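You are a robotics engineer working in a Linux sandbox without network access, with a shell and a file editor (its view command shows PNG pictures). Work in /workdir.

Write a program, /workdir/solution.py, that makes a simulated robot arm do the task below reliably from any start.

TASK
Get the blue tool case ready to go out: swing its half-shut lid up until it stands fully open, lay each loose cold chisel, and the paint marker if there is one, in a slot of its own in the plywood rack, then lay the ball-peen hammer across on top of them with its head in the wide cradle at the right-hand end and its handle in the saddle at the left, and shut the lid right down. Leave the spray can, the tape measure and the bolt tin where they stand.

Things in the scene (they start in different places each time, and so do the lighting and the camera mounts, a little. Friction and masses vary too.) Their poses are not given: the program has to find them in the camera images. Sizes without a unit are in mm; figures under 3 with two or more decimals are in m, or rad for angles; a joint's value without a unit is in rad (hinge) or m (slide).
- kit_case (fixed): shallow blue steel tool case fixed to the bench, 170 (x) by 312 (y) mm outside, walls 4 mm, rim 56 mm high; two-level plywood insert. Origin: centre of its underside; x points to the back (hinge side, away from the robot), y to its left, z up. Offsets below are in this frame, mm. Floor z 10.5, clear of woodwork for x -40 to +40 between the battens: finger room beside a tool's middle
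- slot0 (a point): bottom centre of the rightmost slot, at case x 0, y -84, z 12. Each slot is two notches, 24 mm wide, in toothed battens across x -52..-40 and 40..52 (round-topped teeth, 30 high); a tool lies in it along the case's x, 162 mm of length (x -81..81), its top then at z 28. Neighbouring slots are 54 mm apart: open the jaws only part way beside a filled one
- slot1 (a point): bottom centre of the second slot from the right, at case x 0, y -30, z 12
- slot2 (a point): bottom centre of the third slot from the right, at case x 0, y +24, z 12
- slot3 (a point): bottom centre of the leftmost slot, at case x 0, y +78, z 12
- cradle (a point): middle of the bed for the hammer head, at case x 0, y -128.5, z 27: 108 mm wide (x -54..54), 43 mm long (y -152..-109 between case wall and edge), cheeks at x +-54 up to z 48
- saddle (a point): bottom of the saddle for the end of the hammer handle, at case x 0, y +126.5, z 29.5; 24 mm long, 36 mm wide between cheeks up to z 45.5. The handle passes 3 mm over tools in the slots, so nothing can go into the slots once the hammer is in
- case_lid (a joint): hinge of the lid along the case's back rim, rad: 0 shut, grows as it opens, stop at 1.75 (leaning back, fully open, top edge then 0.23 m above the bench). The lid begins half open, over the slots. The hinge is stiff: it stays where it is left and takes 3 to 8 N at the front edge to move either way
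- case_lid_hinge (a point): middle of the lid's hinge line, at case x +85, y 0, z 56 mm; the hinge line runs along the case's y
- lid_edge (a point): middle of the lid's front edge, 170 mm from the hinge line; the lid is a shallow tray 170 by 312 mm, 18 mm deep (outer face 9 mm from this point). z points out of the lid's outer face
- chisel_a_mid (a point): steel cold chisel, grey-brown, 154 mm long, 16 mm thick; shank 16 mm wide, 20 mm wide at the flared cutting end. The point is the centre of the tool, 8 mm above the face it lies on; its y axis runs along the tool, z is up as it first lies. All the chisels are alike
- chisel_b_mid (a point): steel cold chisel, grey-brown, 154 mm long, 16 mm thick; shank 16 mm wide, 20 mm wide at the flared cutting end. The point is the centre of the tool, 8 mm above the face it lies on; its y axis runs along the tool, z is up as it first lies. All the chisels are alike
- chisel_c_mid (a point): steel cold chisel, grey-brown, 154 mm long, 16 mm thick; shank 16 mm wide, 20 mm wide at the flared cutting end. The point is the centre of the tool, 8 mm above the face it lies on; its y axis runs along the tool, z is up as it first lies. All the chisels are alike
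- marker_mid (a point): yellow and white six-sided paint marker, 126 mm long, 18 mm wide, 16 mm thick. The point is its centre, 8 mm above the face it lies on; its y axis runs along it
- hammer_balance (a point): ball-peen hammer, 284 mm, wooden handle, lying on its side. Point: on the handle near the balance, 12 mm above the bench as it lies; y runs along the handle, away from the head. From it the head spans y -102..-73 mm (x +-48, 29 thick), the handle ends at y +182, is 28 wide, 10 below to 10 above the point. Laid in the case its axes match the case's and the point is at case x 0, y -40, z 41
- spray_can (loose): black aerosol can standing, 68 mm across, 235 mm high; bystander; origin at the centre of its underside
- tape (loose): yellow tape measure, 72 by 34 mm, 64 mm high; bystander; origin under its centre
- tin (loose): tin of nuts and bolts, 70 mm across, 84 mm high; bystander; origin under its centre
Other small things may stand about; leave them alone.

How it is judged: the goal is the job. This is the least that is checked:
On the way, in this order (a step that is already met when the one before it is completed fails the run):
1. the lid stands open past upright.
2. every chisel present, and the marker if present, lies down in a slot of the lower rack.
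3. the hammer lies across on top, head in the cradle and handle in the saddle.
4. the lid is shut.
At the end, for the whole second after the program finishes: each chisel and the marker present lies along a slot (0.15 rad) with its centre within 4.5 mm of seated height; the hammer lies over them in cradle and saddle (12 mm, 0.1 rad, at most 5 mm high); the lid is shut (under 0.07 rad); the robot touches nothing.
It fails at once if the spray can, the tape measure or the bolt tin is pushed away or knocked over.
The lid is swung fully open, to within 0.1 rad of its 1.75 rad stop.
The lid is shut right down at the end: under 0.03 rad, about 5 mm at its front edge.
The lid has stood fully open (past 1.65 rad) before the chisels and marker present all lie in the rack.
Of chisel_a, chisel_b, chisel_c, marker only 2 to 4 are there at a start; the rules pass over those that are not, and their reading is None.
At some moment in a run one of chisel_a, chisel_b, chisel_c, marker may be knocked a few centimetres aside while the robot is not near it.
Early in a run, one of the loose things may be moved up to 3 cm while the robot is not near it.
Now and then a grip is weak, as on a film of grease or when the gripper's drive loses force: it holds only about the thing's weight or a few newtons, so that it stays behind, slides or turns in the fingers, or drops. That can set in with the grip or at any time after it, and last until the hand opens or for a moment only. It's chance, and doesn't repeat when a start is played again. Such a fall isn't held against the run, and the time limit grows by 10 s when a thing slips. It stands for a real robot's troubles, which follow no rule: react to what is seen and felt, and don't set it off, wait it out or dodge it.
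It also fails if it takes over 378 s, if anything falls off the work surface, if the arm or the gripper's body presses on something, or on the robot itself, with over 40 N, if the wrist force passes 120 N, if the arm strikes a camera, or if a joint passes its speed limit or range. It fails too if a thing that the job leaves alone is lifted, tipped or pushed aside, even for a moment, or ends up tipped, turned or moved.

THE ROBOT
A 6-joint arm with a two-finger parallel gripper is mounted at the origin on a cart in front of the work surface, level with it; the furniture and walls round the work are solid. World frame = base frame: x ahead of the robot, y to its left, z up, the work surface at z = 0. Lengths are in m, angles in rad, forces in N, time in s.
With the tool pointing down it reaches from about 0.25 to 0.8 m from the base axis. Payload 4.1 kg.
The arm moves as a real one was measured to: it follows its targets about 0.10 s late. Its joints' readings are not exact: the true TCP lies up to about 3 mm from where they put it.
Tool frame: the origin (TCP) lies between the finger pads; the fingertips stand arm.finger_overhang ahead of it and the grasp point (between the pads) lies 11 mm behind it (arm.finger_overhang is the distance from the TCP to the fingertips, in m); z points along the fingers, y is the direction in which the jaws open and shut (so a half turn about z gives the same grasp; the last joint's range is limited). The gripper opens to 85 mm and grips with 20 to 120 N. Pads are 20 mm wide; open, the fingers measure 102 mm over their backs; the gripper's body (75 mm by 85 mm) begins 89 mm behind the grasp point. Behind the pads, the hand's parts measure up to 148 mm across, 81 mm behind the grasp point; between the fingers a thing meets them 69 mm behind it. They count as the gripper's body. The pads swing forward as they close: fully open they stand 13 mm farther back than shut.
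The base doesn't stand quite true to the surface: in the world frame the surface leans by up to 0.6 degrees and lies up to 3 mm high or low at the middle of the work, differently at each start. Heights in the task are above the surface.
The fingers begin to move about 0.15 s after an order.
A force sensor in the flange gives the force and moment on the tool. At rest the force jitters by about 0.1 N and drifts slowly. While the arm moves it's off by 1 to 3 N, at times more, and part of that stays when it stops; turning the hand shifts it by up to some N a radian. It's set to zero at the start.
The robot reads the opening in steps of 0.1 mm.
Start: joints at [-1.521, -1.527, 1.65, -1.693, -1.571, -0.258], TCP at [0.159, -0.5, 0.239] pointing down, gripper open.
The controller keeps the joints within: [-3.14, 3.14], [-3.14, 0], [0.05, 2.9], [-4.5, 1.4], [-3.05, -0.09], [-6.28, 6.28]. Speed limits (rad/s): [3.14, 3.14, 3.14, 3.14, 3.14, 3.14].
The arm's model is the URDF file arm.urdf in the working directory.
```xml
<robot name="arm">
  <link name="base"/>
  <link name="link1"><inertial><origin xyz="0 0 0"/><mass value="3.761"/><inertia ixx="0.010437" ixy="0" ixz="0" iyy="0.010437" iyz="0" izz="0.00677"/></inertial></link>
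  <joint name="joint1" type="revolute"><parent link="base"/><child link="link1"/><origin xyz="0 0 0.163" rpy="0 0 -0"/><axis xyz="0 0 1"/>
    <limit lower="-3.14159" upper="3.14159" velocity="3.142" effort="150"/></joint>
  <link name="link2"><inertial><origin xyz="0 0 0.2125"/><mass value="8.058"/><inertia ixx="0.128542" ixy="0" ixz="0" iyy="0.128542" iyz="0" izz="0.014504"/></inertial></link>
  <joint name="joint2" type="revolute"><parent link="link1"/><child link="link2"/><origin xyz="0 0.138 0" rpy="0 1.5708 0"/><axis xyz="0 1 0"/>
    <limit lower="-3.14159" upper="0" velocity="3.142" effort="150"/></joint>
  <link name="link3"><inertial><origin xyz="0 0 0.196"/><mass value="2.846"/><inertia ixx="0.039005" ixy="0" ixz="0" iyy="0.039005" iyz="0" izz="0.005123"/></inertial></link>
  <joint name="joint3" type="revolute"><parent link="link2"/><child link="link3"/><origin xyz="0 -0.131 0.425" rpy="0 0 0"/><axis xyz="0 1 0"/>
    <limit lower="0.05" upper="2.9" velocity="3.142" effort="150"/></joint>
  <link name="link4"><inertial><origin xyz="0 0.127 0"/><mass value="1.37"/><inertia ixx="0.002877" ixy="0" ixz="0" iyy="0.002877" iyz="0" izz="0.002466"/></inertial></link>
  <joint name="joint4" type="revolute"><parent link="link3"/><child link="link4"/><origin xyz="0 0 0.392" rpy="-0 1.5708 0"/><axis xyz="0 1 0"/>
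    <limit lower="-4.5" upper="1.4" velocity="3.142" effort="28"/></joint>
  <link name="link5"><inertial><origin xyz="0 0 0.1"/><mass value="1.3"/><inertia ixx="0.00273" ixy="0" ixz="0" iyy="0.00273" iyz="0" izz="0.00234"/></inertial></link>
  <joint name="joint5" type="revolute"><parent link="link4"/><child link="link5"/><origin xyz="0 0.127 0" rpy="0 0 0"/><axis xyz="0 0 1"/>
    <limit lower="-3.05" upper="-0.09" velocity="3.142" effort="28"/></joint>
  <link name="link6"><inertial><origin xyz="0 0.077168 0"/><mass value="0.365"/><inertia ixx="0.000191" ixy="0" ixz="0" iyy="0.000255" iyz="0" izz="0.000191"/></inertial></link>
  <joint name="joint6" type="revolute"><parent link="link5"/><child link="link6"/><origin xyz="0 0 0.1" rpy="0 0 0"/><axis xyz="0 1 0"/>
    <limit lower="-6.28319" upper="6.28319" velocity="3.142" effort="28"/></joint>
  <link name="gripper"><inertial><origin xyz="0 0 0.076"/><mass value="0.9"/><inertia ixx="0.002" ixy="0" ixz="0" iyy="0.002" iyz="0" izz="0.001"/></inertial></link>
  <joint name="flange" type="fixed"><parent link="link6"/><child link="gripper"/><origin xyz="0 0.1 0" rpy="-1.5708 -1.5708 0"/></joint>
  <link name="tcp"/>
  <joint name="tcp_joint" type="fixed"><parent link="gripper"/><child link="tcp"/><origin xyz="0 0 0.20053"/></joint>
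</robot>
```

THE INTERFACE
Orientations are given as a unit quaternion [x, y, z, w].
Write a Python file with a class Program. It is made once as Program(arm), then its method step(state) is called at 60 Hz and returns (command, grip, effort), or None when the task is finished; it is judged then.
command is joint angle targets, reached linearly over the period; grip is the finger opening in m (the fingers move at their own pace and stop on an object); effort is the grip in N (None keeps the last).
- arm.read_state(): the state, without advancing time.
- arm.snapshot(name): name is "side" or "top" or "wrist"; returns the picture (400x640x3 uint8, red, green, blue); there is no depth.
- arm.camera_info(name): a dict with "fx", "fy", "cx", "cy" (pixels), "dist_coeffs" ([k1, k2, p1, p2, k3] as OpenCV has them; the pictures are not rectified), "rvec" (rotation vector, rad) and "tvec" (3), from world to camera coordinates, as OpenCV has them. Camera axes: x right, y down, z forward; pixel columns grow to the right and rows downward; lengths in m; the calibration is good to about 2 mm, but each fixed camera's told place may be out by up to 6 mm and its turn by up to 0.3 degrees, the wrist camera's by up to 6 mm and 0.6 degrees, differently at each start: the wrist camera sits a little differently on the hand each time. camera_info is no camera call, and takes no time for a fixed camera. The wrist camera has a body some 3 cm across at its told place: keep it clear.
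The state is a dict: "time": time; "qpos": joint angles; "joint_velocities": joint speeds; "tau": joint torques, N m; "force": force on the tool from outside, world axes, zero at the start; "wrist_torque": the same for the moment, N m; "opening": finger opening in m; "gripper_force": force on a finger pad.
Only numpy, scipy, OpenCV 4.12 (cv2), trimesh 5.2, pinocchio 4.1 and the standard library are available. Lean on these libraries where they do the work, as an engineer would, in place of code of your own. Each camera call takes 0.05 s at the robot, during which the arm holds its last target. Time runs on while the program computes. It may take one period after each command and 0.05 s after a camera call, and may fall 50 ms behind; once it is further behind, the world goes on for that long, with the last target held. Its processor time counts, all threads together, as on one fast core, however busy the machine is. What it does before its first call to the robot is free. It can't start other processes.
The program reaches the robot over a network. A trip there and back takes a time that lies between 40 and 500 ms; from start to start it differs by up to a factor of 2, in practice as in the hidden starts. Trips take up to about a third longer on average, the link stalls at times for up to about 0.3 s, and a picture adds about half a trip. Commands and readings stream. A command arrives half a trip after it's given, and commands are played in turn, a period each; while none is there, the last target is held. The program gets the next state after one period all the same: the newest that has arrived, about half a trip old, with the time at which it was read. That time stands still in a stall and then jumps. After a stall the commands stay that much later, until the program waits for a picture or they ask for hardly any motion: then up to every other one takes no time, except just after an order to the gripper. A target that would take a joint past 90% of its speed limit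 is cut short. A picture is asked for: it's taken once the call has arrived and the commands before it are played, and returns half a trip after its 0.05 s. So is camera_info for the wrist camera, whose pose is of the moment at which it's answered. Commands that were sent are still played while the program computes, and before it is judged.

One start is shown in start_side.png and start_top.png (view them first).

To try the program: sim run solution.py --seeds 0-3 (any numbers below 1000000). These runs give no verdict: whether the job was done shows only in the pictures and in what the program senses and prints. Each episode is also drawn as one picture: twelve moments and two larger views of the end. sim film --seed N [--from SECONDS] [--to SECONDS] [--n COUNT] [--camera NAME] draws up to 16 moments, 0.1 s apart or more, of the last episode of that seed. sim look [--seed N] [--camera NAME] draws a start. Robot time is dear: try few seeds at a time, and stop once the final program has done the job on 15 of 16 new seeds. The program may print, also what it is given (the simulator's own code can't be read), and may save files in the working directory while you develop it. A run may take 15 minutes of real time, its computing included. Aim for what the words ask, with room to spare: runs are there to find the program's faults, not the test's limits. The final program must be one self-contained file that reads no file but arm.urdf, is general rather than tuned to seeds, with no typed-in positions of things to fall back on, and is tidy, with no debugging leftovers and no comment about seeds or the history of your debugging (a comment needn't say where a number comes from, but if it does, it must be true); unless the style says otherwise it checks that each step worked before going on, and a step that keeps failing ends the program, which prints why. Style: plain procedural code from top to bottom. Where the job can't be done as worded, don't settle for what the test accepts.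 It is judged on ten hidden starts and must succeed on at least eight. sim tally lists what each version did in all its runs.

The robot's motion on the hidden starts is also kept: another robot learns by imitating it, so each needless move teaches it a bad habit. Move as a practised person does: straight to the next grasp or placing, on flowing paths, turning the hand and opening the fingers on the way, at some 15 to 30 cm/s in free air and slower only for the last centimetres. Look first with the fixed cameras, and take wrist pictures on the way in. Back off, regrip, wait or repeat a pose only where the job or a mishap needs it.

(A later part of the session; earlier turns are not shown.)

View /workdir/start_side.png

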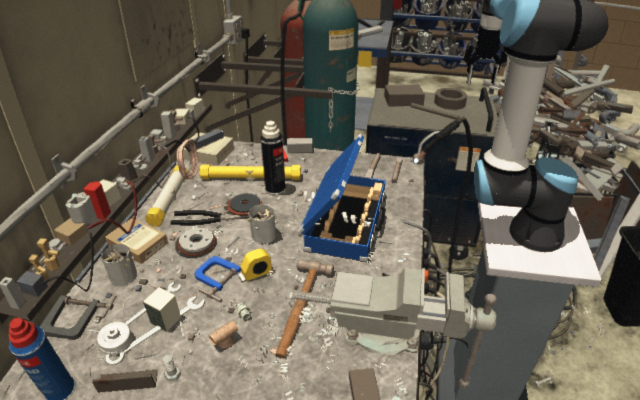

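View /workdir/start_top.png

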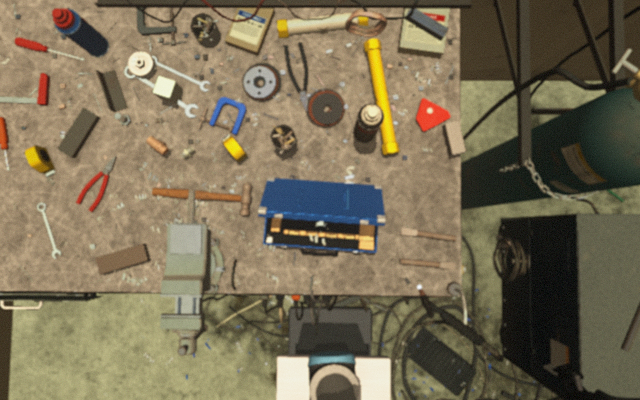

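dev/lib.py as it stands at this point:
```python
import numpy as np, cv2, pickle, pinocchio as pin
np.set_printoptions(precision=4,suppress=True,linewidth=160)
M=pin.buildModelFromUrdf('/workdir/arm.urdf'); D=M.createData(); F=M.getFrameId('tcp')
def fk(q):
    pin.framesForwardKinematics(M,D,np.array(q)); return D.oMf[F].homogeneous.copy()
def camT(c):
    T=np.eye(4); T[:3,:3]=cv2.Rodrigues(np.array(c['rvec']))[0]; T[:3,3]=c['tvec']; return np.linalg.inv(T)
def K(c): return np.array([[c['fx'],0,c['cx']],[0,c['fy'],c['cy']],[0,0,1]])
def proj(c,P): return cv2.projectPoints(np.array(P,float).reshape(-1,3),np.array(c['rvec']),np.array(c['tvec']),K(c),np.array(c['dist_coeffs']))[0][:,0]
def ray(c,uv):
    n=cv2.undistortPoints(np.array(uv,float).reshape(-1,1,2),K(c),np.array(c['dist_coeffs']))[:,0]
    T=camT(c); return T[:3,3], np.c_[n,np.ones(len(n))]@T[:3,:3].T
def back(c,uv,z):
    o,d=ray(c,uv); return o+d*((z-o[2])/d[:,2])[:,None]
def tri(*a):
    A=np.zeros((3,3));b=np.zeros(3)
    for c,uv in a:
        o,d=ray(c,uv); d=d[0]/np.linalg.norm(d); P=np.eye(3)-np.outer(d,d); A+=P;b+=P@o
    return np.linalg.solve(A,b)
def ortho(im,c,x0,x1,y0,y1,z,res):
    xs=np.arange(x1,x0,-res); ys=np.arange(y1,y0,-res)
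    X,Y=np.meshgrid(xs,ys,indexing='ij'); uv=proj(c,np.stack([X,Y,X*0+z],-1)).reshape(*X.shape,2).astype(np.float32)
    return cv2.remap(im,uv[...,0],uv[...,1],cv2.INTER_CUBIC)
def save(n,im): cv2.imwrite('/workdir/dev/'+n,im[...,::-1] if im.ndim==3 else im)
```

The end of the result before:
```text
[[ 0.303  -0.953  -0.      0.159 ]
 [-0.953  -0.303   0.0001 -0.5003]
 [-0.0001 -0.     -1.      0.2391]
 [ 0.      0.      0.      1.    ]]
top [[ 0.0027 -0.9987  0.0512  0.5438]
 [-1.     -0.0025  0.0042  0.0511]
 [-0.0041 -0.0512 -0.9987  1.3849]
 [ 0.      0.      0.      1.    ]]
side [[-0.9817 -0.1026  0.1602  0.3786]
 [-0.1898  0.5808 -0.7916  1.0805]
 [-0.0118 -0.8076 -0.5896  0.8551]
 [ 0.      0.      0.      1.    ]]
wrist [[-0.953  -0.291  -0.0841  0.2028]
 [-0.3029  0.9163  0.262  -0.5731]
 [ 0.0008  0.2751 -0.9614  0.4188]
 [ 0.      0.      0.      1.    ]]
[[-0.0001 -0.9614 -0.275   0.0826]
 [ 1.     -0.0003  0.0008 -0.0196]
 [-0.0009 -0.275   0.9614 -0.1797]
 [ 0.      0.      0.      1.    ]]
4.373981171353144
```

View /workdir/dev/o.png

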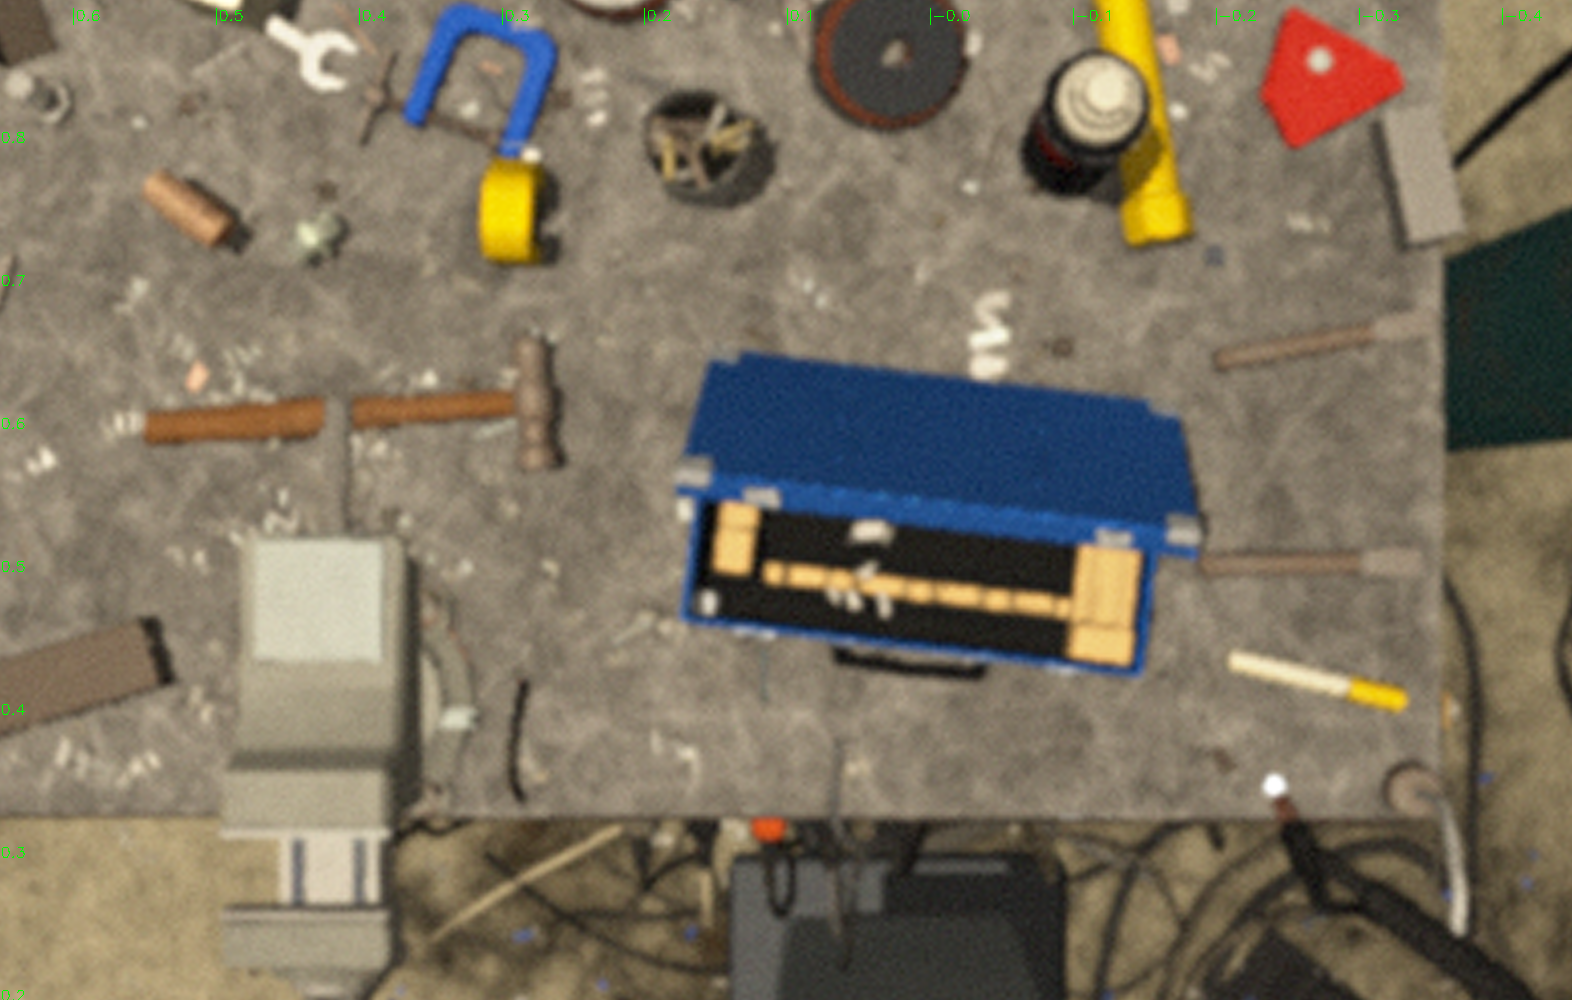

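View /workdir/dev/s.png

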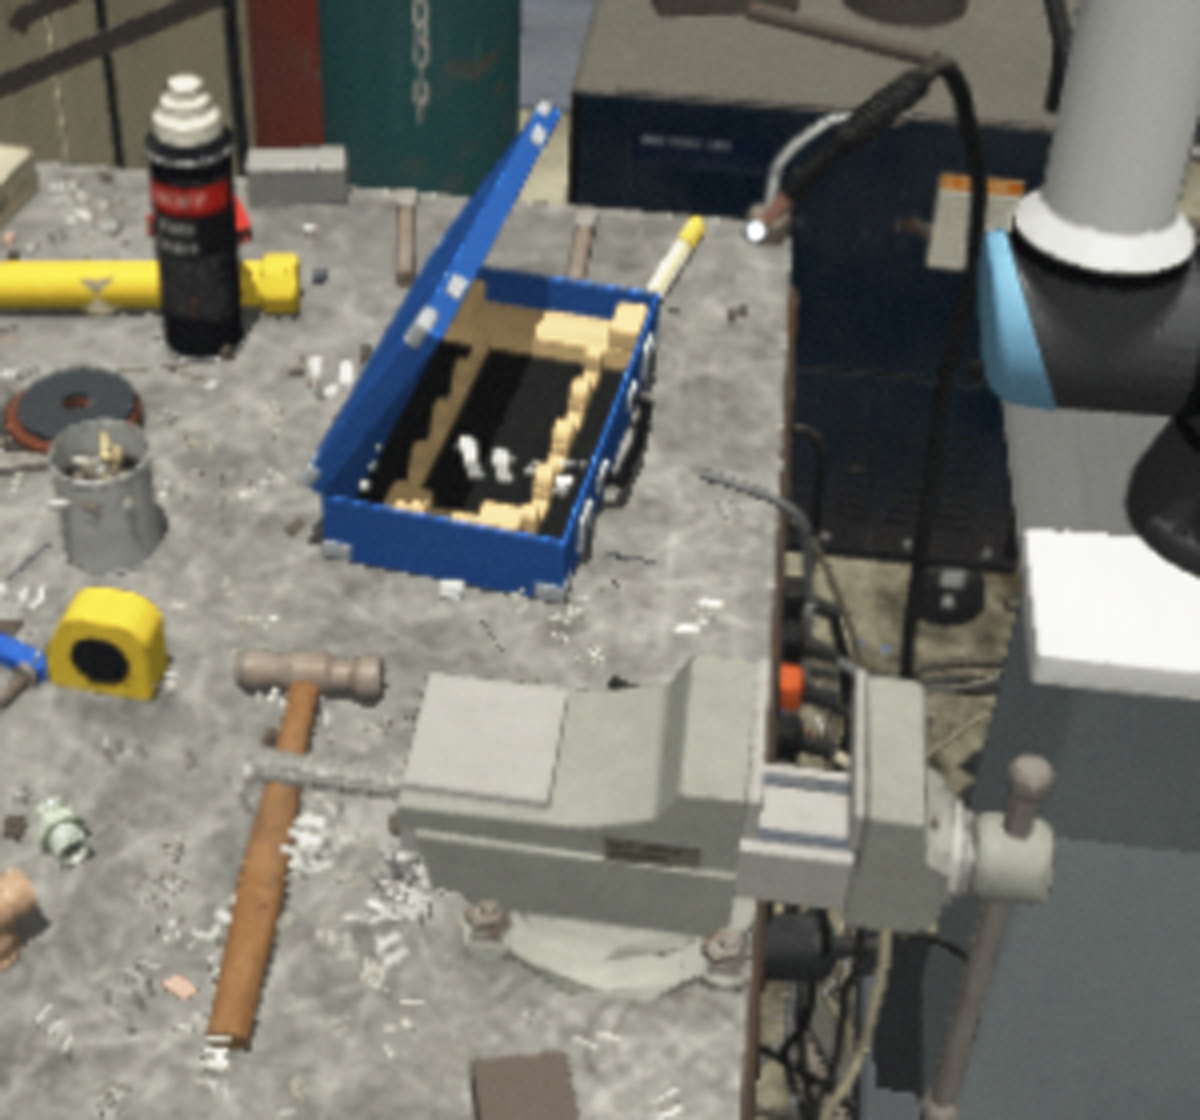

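```bash
cd /workdir/dev; python3 -c "
from lib import *
d=pickle.load(open('p0_0.pkl','rb'))
t,s=d['top'][1],d['side'][1]
def O(u,v): return proj(t,[0.9-v*.0007,0.65-u*.0007,0])
def S(u,v): return (u/4+220-.375,v/4+100-.375)
for n,a,b in [('screw tip',(337,397),(250,770)),('screw root',(340,535),(405,785)),('anvil far right',(385,542),(432,678)),('anvil far left',(255,542),(408,788)),('jaw right',(388,830),(760,660)),('torch tip',(1274,786),(755,230)),('lid corner L',(693,470),(422,325)),('lid corner R',(1185,528),(545,108)),('case FL',(684,620),(567,543)),('case FR',(1143,673),(660,295)),('can top',(1105,88),(185,80)),('marker',(1408,700),(698,220)),('wire',(838,740),(700,472)),('hook',(1460,930),(840,118)),('blackwire',(525,682),(612,682)),('hammer end',(145,428),(228,1040))]:
    p=tri((t,O(*a)),(s,S(*b))); print(n,p,proj(s,p)-S(*b))
"
```

```text
screw tip [0.6166 0.3993 0.0544] [[-1.0916 -0.0611]]
screw root [0.5253 0.3968 0.0577] [[-0.4225 -0.0114]]
anvil far right [0.5194 0.3555 0.1029] [[-1.3307 -0.0346]]
anvil far left [0.5181 0.439  0.1044] [[-2.0249 -0.0658]]
jaw right [0.3392 0.3456 0.1383] [[-1.0459  0.041 ]]
torch tip [ 0.3574 -0.2292  0.0598] [[-0.2406  0.0189]]
lid corner L [0.5638 0.1481 0.1979] [[-1.3396 -0.04  ]]
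lid corner R [ 0.5274 -0.1471  0.1987] [[-1.6508  0.0149]]
case FL [0.4651 0.1665 0.0484] [[-1.3876  0.0048]]
case FR [ 0.4293 -0.1441  0.0435] [[-1.0148  0.0412]]
can top [ 0.7877 -0.0955  0.2266] [[-0.8648 -0.1007]]
marker [ 0.4077 -0.336  -0.0005] [[-0.6454  0.0382]]
wire [0.3834 0.0628 0.0366] [[-1.0486  0.0414]]
hook [ 0.2842 -0.3353  0.1157] [[ 3.1104 -0.4387]]
blackwire [0.4227 0.276  0.0368] [[-1.2919  0.0105]]
hammer end [0.5957 0.5449 0.007 ] [[-2.1384 -0.113 ]]
```

```bash
cd /workdir; cat > dev/probe1.py <<'E'
import numpy as np, cv2, pickle, time, os
import pinocchio as pin
from scipy.ndimage import uniform_filter1d
DT=1/60
M=pin.buildModelFromUrdf('arm.urdf'); D=M.createData(); F=M.getFrameId('tcp')
def fk(q):
    pin.framesForwardKinematics(M,D,np.array(q)); return D.oMf[F].homogeneous.copy()
def ik(p,q):
    c,s=np.cos(p[3]),np.sin(p[3]); R=np.array([[c,s,0],[s,-c,0],[0,0,-1.]])
    for i in range(6):
        T=fk(q); e=np.r_[p[:3]-T[:3,3],pin.log3(R@T[:3,:3].T)]
        if abs(e).max()<1e-6: break
        q=q+np.linalg.solve(pin.computeFrameJacobian(M,D,q,F,pin.LOCAL_WORLD_ALIGNED),e)
    return q
class Program:
    def __init__(s, arm):
        s.arm=arm; s.g=s.run(); s.log=[]; s.grip=0.085; s.d={}
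    def go(s,p,v=0.15,stop=None):
        p=np.array(p,float); a=s.p.copy(); T=max(0.4,1.5*np.linalg.norm((p-a)*[1,1,1,.15])/v); n=int(T/DT)
        for i in range(1,n+1):
            u=i/n; s.p=a+(p-a)*u*u*(3-2*u); s.q=ik(s.p,s.q); yield
            if stop and stop(): return
    def wait(s,t):
        for i in range(int(t/DT)): yield
    def snap(s,n):
        yield from s.wait(.3)
        s.d[n]=(s.arm.snapshot('wrist'),s.arm.camera_info('wrist'),s.arm.read_state(),s.p.copy())
    def run(s):
        a=s.arm; s.q=s.st['qpos']; T=fk(s.q); s.p=np.r_[T[:3,3],np.arctan2(T[1,0],T[0,0])]
        for n in ('top','side'): s.d[n]=(a.snapshot(n),a.camera_info(n))
        yield from s.snap('start')
        yield from s.go([.53,-.27,.25,-np.pi/2],.3); yield from s.snap('tools_hi')
        yield from s.go([.53,-.27,.12,-np.pi/2],.3); yield from s.snap('tools')
        yield from s.go([.43,-.27,.25,-np.pi/2],.3)
        yaw=-0.115; ex=np.array([np.cos(yaw),np.sin(yaw)]); c=np.array([.4475,.011])+.085*ex
        def P(x,z,y=0): return np.r_[c+x*ex+y*np.array([-ex[1],ex[0]]),z,yaw-np.pi]
        yield from s.go(P(-.09,.24),.3); yield from s.snap('lid0')
        s.grip=0
        yield from s.go(P(-.07,.18),.15)
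        yield from s.snap('lid1')
        f0=s.st['force'].copy()
        for th in np.r_[np.arange(.85,1.65,.006),np.arange(1.65,1.85,.001)]:
            if th==.85: yield from s.go(P(.075-.17*np.cos(th),.056+.17*np.sin(th)-.010),.1)
            s.p=P(.075-.17*np.cos(th),.056+.17*np.sin(th)-.010); s.q=ik(s.p,s.q); yield
            if np.linalg.norm(s.st['force']-f0)>16: print('stop',th); break
        yield from s.go(P(0.03,.23),.2); s.grip=.085; yield from s.wait(.6);yield from s.snap('open0')
        yield from s.go(P(0.0,.12),.2); yield from s.snap('open1')
        s.grip=.04; yield from s.wait(.6); yield from s.snap('open2')
        s.grip=.016; yield from s.wait(.6); yield from s.snap('open3')
        s.grip=.085
        yield from s.go(P(-0.02,.25),.2)
        yield from s.go([.58,.33,.25,-np.pi/2],.3)
        for n in ('top','side'): s.d[n+'2']=(a.snapshot(n),a.camera_info(n))
        yield from s.go([.6,.33,.13,-np.pi/2],.3); yield from s.snap('ham')
        s.d['log']=s.log
        pickle.dump(s.d,open('dev/p1.pkl','wb'))
    def step(s,st):
        s.st=st
        try: next(s.g)
        except StopIteration: return None
        s.log.append((st,s.p.copy(),s.grip))
        return s.q,s.grip,40
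E
sim run dev/probe1.py --seeds 0; cd dev; python3 -c "
from lib import *
d=pickle.load(open('p1.pkl','rb'))
n=['start','tools_hi','tools','lid0','lid1','open0','open1','open2','ham']
save('m.png',np.vstack([np.hstack([d[k][0] for k in n[i*3:i*3+3]]) for i in range(3)]))
for st,p,g in d['log'][::12]:
    if 9<st['time']<19: print('%.2f'%st['time'],p,fk(st['qpos'])[:3,3],st['force'],st['opening'])
"
```

View /workdir/dev/m.png

```text
seed 0: ran (27.68 s)
  peaks (forces smoothed over 0.04 s; joint_speed as a share of its limit): {'wrist_N': 37.72, 'joint_speed': 0.56}
  printed:
    stop 1.775999999999986
seed 0 drawn, picture: /workdir/pics/film_3_0.png
1 run
9.02 [ 0.4513  0.0106  0.2136 -3.2566] [0.4428 0.0115 0.2395] [ 3.0367 -9.4907  0.8203] 0.08503000000000001
9.24 [ 0.46    0.0096  0.1872 -3.2566] [0.4492 0.0108 0.2204] [ 3.3827 -8.9054  0.0083] 0.06039
9.43 [ 0.4624  0.0093  0.18   -3.2566] [0.4577 0.0098 0.1941] [ 3.4697 -8.9374 -0.0004] 0.03157
9.63 [ 0.4624  0.0093  0.18   -3.2566] [0.462  0.0093 0.1805] [ 3.7389 -9.1863 -0.375 ] 0.0015400000000000001
10.25 [ 0.4708  0.0083  0.1784 -3.2566] [0.4624 0.0093 0.18  ] [ 3.1648 -9.6801  0.5012] 0.0
10.45 [ 0.4893  0.0062  0.1748 -3.2566] [0.4681 0.0086 0.179 ] [ 2.7456 -8.3716 -0.4882] 0.0
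10.64 [ 0.4973  0.0052  0.1757 -3.2566] [0.4843 0.0067 0.1758] [  3.8319 -10.2565  -0.2617] 0.0
10.86 [ 0.5068  0.0041  0.1833 -3.2566] [0.4959 0.0054 0.1749] [ 3.0026 -9.0965 -0.4627] 0.0
11.04 [ 0.5169  0.003   0.1901 -3.2566] [0.5044 0.0044 0.1815] [ 3.4716 -9.3824 -0.2267] 0.0
11.24 [ 0.5274  0.0018  0.1963 -3.2566] [0.514  0.0033 0.1882] [ 3.1383 -9.0199 -0.7892] 0.0
11.46 [ 0.5384  0.0005  0.2016 -3.2566] [0.5249 0.0021 0.1948] [ 0.1914 -9.2503 -1.6234] 0.0
11.64 [ 0.5497 -0.0008  0.2061 -3.2566] [0.534  0.001  0.1995] [-1.0237 -9.3036  0.2533] -0.0
11.86 [ 0.5613 -0.0021  0.2098 -3.2566] [ 0.546  -0.0004  0.2047] [-0.8138 -9.0063  0.3896] -0.0
12.05 [ 0.5731 -0.0035  0.2127 -3.2566] [ 0.5571 -0.0017  0.2086] [-0.7996 -8.8436  0.1845] -0.0
12.26 [ 0.5851 -0.0049  0.2146 -3.2566] [ 0.5694 -0.0031  0.2119] [-0.5742 -8.1007  1.2832] -0.0
12.45 [ 0.5972 -0.0063  0.2157 -3.2566] [ 0.5809 -0.0044  0.2141] [-0.5474 -8.7573  1.8399] -0.0
12.66 [ 0.6093 -0.0077  0.216  -3.2566] [ 0.5935 -0.0059  0.2156] [ 0.7236 -8.848   2.3751] -0.0
12.85 [ 0.62   -0.0089  0.2155 -3.2566] [ 0.6052 -0.0072  0.2161] [ 0.1815 -8.8088  2.4408] -0.0
13.06 [ 0.622  -0.0092  0.2153 -3.2566] [ 0.6176 -0.0086  0.2158] [ 1.9877 -8.5163  2.747 ] -0.0
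13.25 [ 0.624  -0.0094  0.2151 -3.2566] [ 0.6212 -0.009   0.2155] [ 0.9157 -8.8247  2.1453] -0.0
13.45 [ 0.626  -0.0096  0.2149 -3.2566] [ 0.6232 -0.0093  0.2152] [ 0.2456 -8.4217  2.0035] -0.0
13.64 [ 0.628  -0.0099  0.2146 -3.2566] [ 0.6252 -0.0095  0.215 ] [ 0.8847 -9.2436  1.1133] -0.0
13.85 [ 0.63   -0.0101  0.2143 -3.2566] [ 0.6272 -0.0097  0.2148] [ 1.0939 -8.6555  1.6906] -0.0
14.05 [ 0.632  -0.0103  0.214  -3.2566] [ 0.6293 -0.01    0.2145] [ 0.6685 -8.1611  1.5572] -0.0
14.23 [ 0.634  -0.0105  0.2137 -3.2566] [ 0.6311 -0.0102  0.2143] [ 0.8295 -8.661   1.8462] -0.0
14.45 [ 0.636  -0.0108  0.2134 -3.2566] [ 0.6333 -0.0104  0.2139] [ 1.0191 -8.9128  1.5324] -0.0
14.65 [ 0.638  -0.011   0.213  -3.2566] [ 0.6352 -0.0106  0.2136] [ 1.1609 -8.9349  1.1879] -0.0
14.86 [ 0.64   -0.0112  0.2126 -3.2566] [ 0.6373 -0.0109  0.2132] [-0.4928 -8.6591  2.3592] -0.0
15.06 [ 0.633  -0.0104  0.2142 -3.2566] [ 0.638  -0.0109  0.2131] [-21.6869  -6.266   13.9656] -0.0
15.25 [ 0.598  -0.0064  0.2219 -3.2566] [ 0.6372 -0.0109  0.2133] [-0.0061 -8.9888  0.8278] -0.0
15.45 [ 0.5659 -0.0027  0.2291 -3.2566] [ 0.6121 -0.0081  0.2187] [ 4.6941 -8.3484  0.1236] 0.0
15.66 [ 0.5617 -0.0022  0.23   -3.2566] [ 0.5748 -0.0037  0.2273] [ 4.2294 -9.3535 -0.8586] 0.0
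15.86 [ 0.5617 -0.0022  0.23   -3.2566] [ 0.5621 -0.0022  0.2302] [ 3.1778 -9.0673 -0.4459] 0.0
16.05 [ 0.5617 -0.0022  0.23   -3.2566] [ 0.5617 -0.0022  0.23  ] [ 3.2347 -8.8264 -0.3875] 0.02596
16.24 [ 0.5617 -0.0022  0.23   -3.2566] [ 0.5617 -0.0022  0.23  ] [ 3.273  -8.9038 -0.1125] 0.05467
16.40 [ 0.5617 -0.0022  0.2299 -3.2566] [ 0.5617 -0.0022  0.23  ] [ 3.2806 -8.874  -0.2445] 0.07843
17.08 [ 0.5569 -0.0016  0.2122 -3.2566] [ 0.5617 -0.0022  0.2299] [ 3.7496 -8.8157  0.3234] 0.08503000000000001
17.27 [ 0.5473 -0.0005  0.1766 -3.2566] [ 0.5592 -0.0019  0.2202] [ 4.0081 -9.4135  0.7215] 0.08503000000000001
17.48 [ 0.5374  0.0006  0.1403 -3.2566] [ 0.5503 -0.0009  0.1872] [ 4.1869 -8.9043 -0.5416] 0.08503000000000001
17.69 [ 0.5321  0.0012  0.1205 -3.2566] [0.5398 0.0003 0.1487] [ 2.901  -8.4604 -0.388 ] 0.08503000000000001
17.88 [ 0.5319  0.0012  0.12   -3.2566] [0.533  0.0012 0.1242] [ 3.6807 -8.8491 -1.1997] 0.08503000000000001
18.53 [ 0.5319  0.0012  0.12   -3.2566] [0.5319 0.0013 0.12  ] [ 4.1491 -9.1306  0.4762] 0.08503000000000001
18.73 [ 0.5319  0.0012  0.12   -3.2566] [0.5319 0.0012 0.12  ] [ 4.2113 -8.8055  0.601 ] 0.08503000000000001
18.94 [ 0.5319  0.0012  0.12   -3.2566] [0.5319 0.0012 0.12  ] [ 4.2166 -9.5367  0.4567] 0.06281
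```

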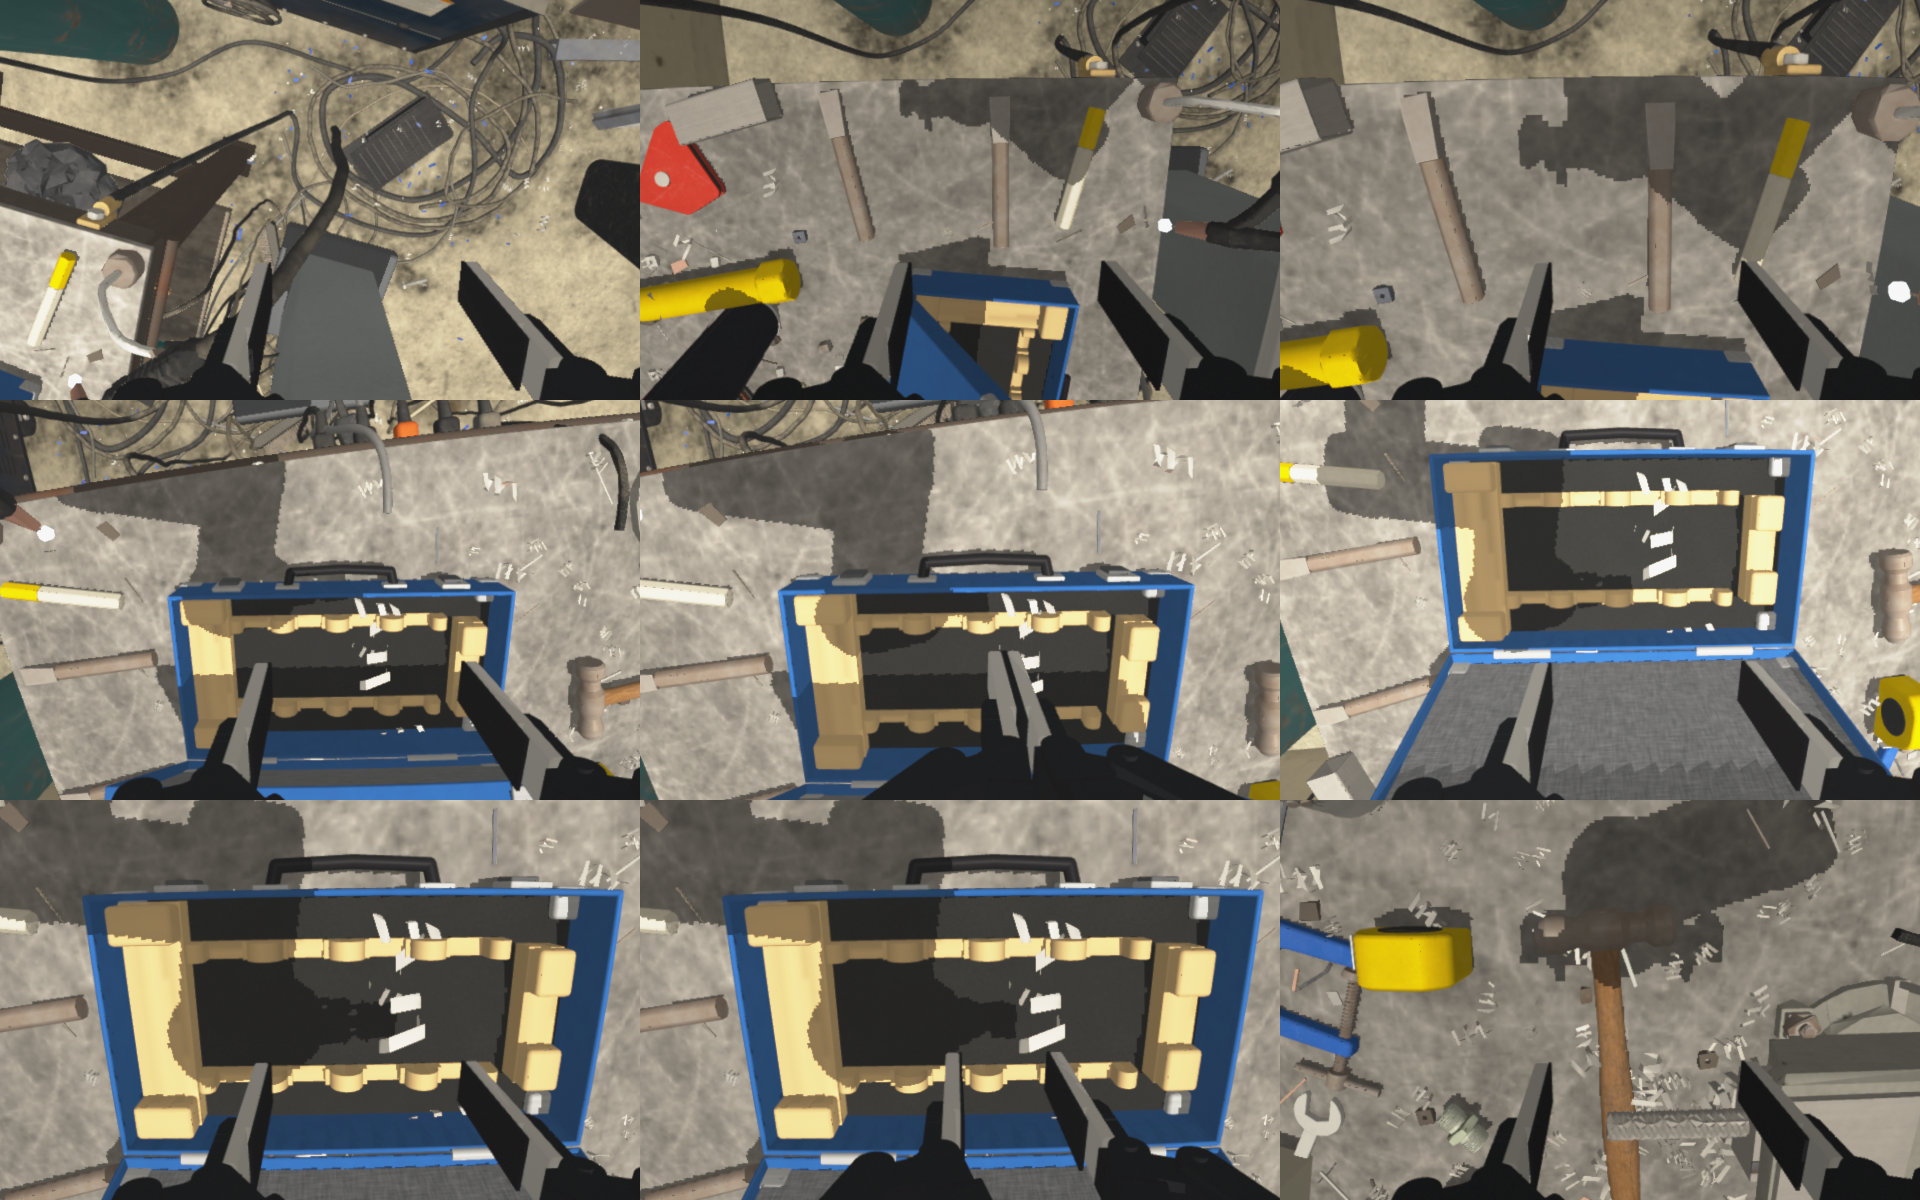

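```bash
cd /workdir/dev; python3 -c "
from lib import *
d=pickle.load(open('p1.pkl','rb'))
out=[]
for k in ['start','tools','open0','open2']:
    im,c,st,p=d[k]; T=fk(st['qpos']); o=st['opening']/2
    big=cv2.resize(im[240:400,190:600],None,fx=4,fy=4,interpolation=cv2.INTER_CUBIC)
    z=-.005 if o>.04 else 0.005
    for sy in (-1,1):
        P=np.array([[.01,sy*o,z,1],[-.01,sy*o,z,1],[-.01,sy*o,z-.038,1],[.01,sy*o,z-.038,1]])@T.T
        uv=(proj(c,P[:,:3])-[190,240]+.5)*4-.5
        cv2.polylines(big,[np.int32(uv)],True,(255,0,0))
    out.append(big); print(np.linalg.inv(T)@camT(c))
save('m.png',np.vstack(out[1:]))
def chroma(im):
    f=cv2.GaussianBlur(im.astype(np.float32),(0,0),.8)+3
    a=np.log(f[...,0]/f[...,1]); b=np.log(f[...,1]/f[...,2])
    return np.hstack([im,np.uint8(np.clip(100+(a-np.median(a))*900,0,255))[...,None].repeat(3,2),np.uint8(np.clip(100+(b-np.median(b))*900,0,255))[...,None].repeat(3,2)])
save('m2.png',np.vstack([chroma(d[k][0]) for k in ('tools_hi','tools','ham','top')]))
"
```

View /workdir/dev/m.png

View /workdir/dev/m2.png

```text
[[-0.0001 -0.9614 -0.275   0.0826]
 [ 1.     -0.0003  0.0008 -0.0196]
 [-0.0009 -0.275   0.9614 -0.1797]
 [ 0.      0.      0.      1.    ]]
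[[-0.0001 -0.9614 -0.2751  0.0826]
 [ 1.     -0.0003  0.0008 -0.0196]
 [-0.0009 -0.2751  0.9614 -0.1796]
 [ 0.      0.      0.      1.    ]]
[[-0.0001 -0.9614 -0.2751  0.0826]
 [ 1.     -0.0003  0.0008 -0.0196]
 [-0.0009 -0.2751  0.9614 -0.1796]
 [ 0.      0.      0.      1.    ]]
[[-0.0001 -0.9614 -0.2751  0.0826]
 [ 1.     -0.0003  0.0008 -0.0196]
 [-0.0009 -0.2751  0.9614 -0.1797]
 [ 0.      0.      0.      1.    ]]
```

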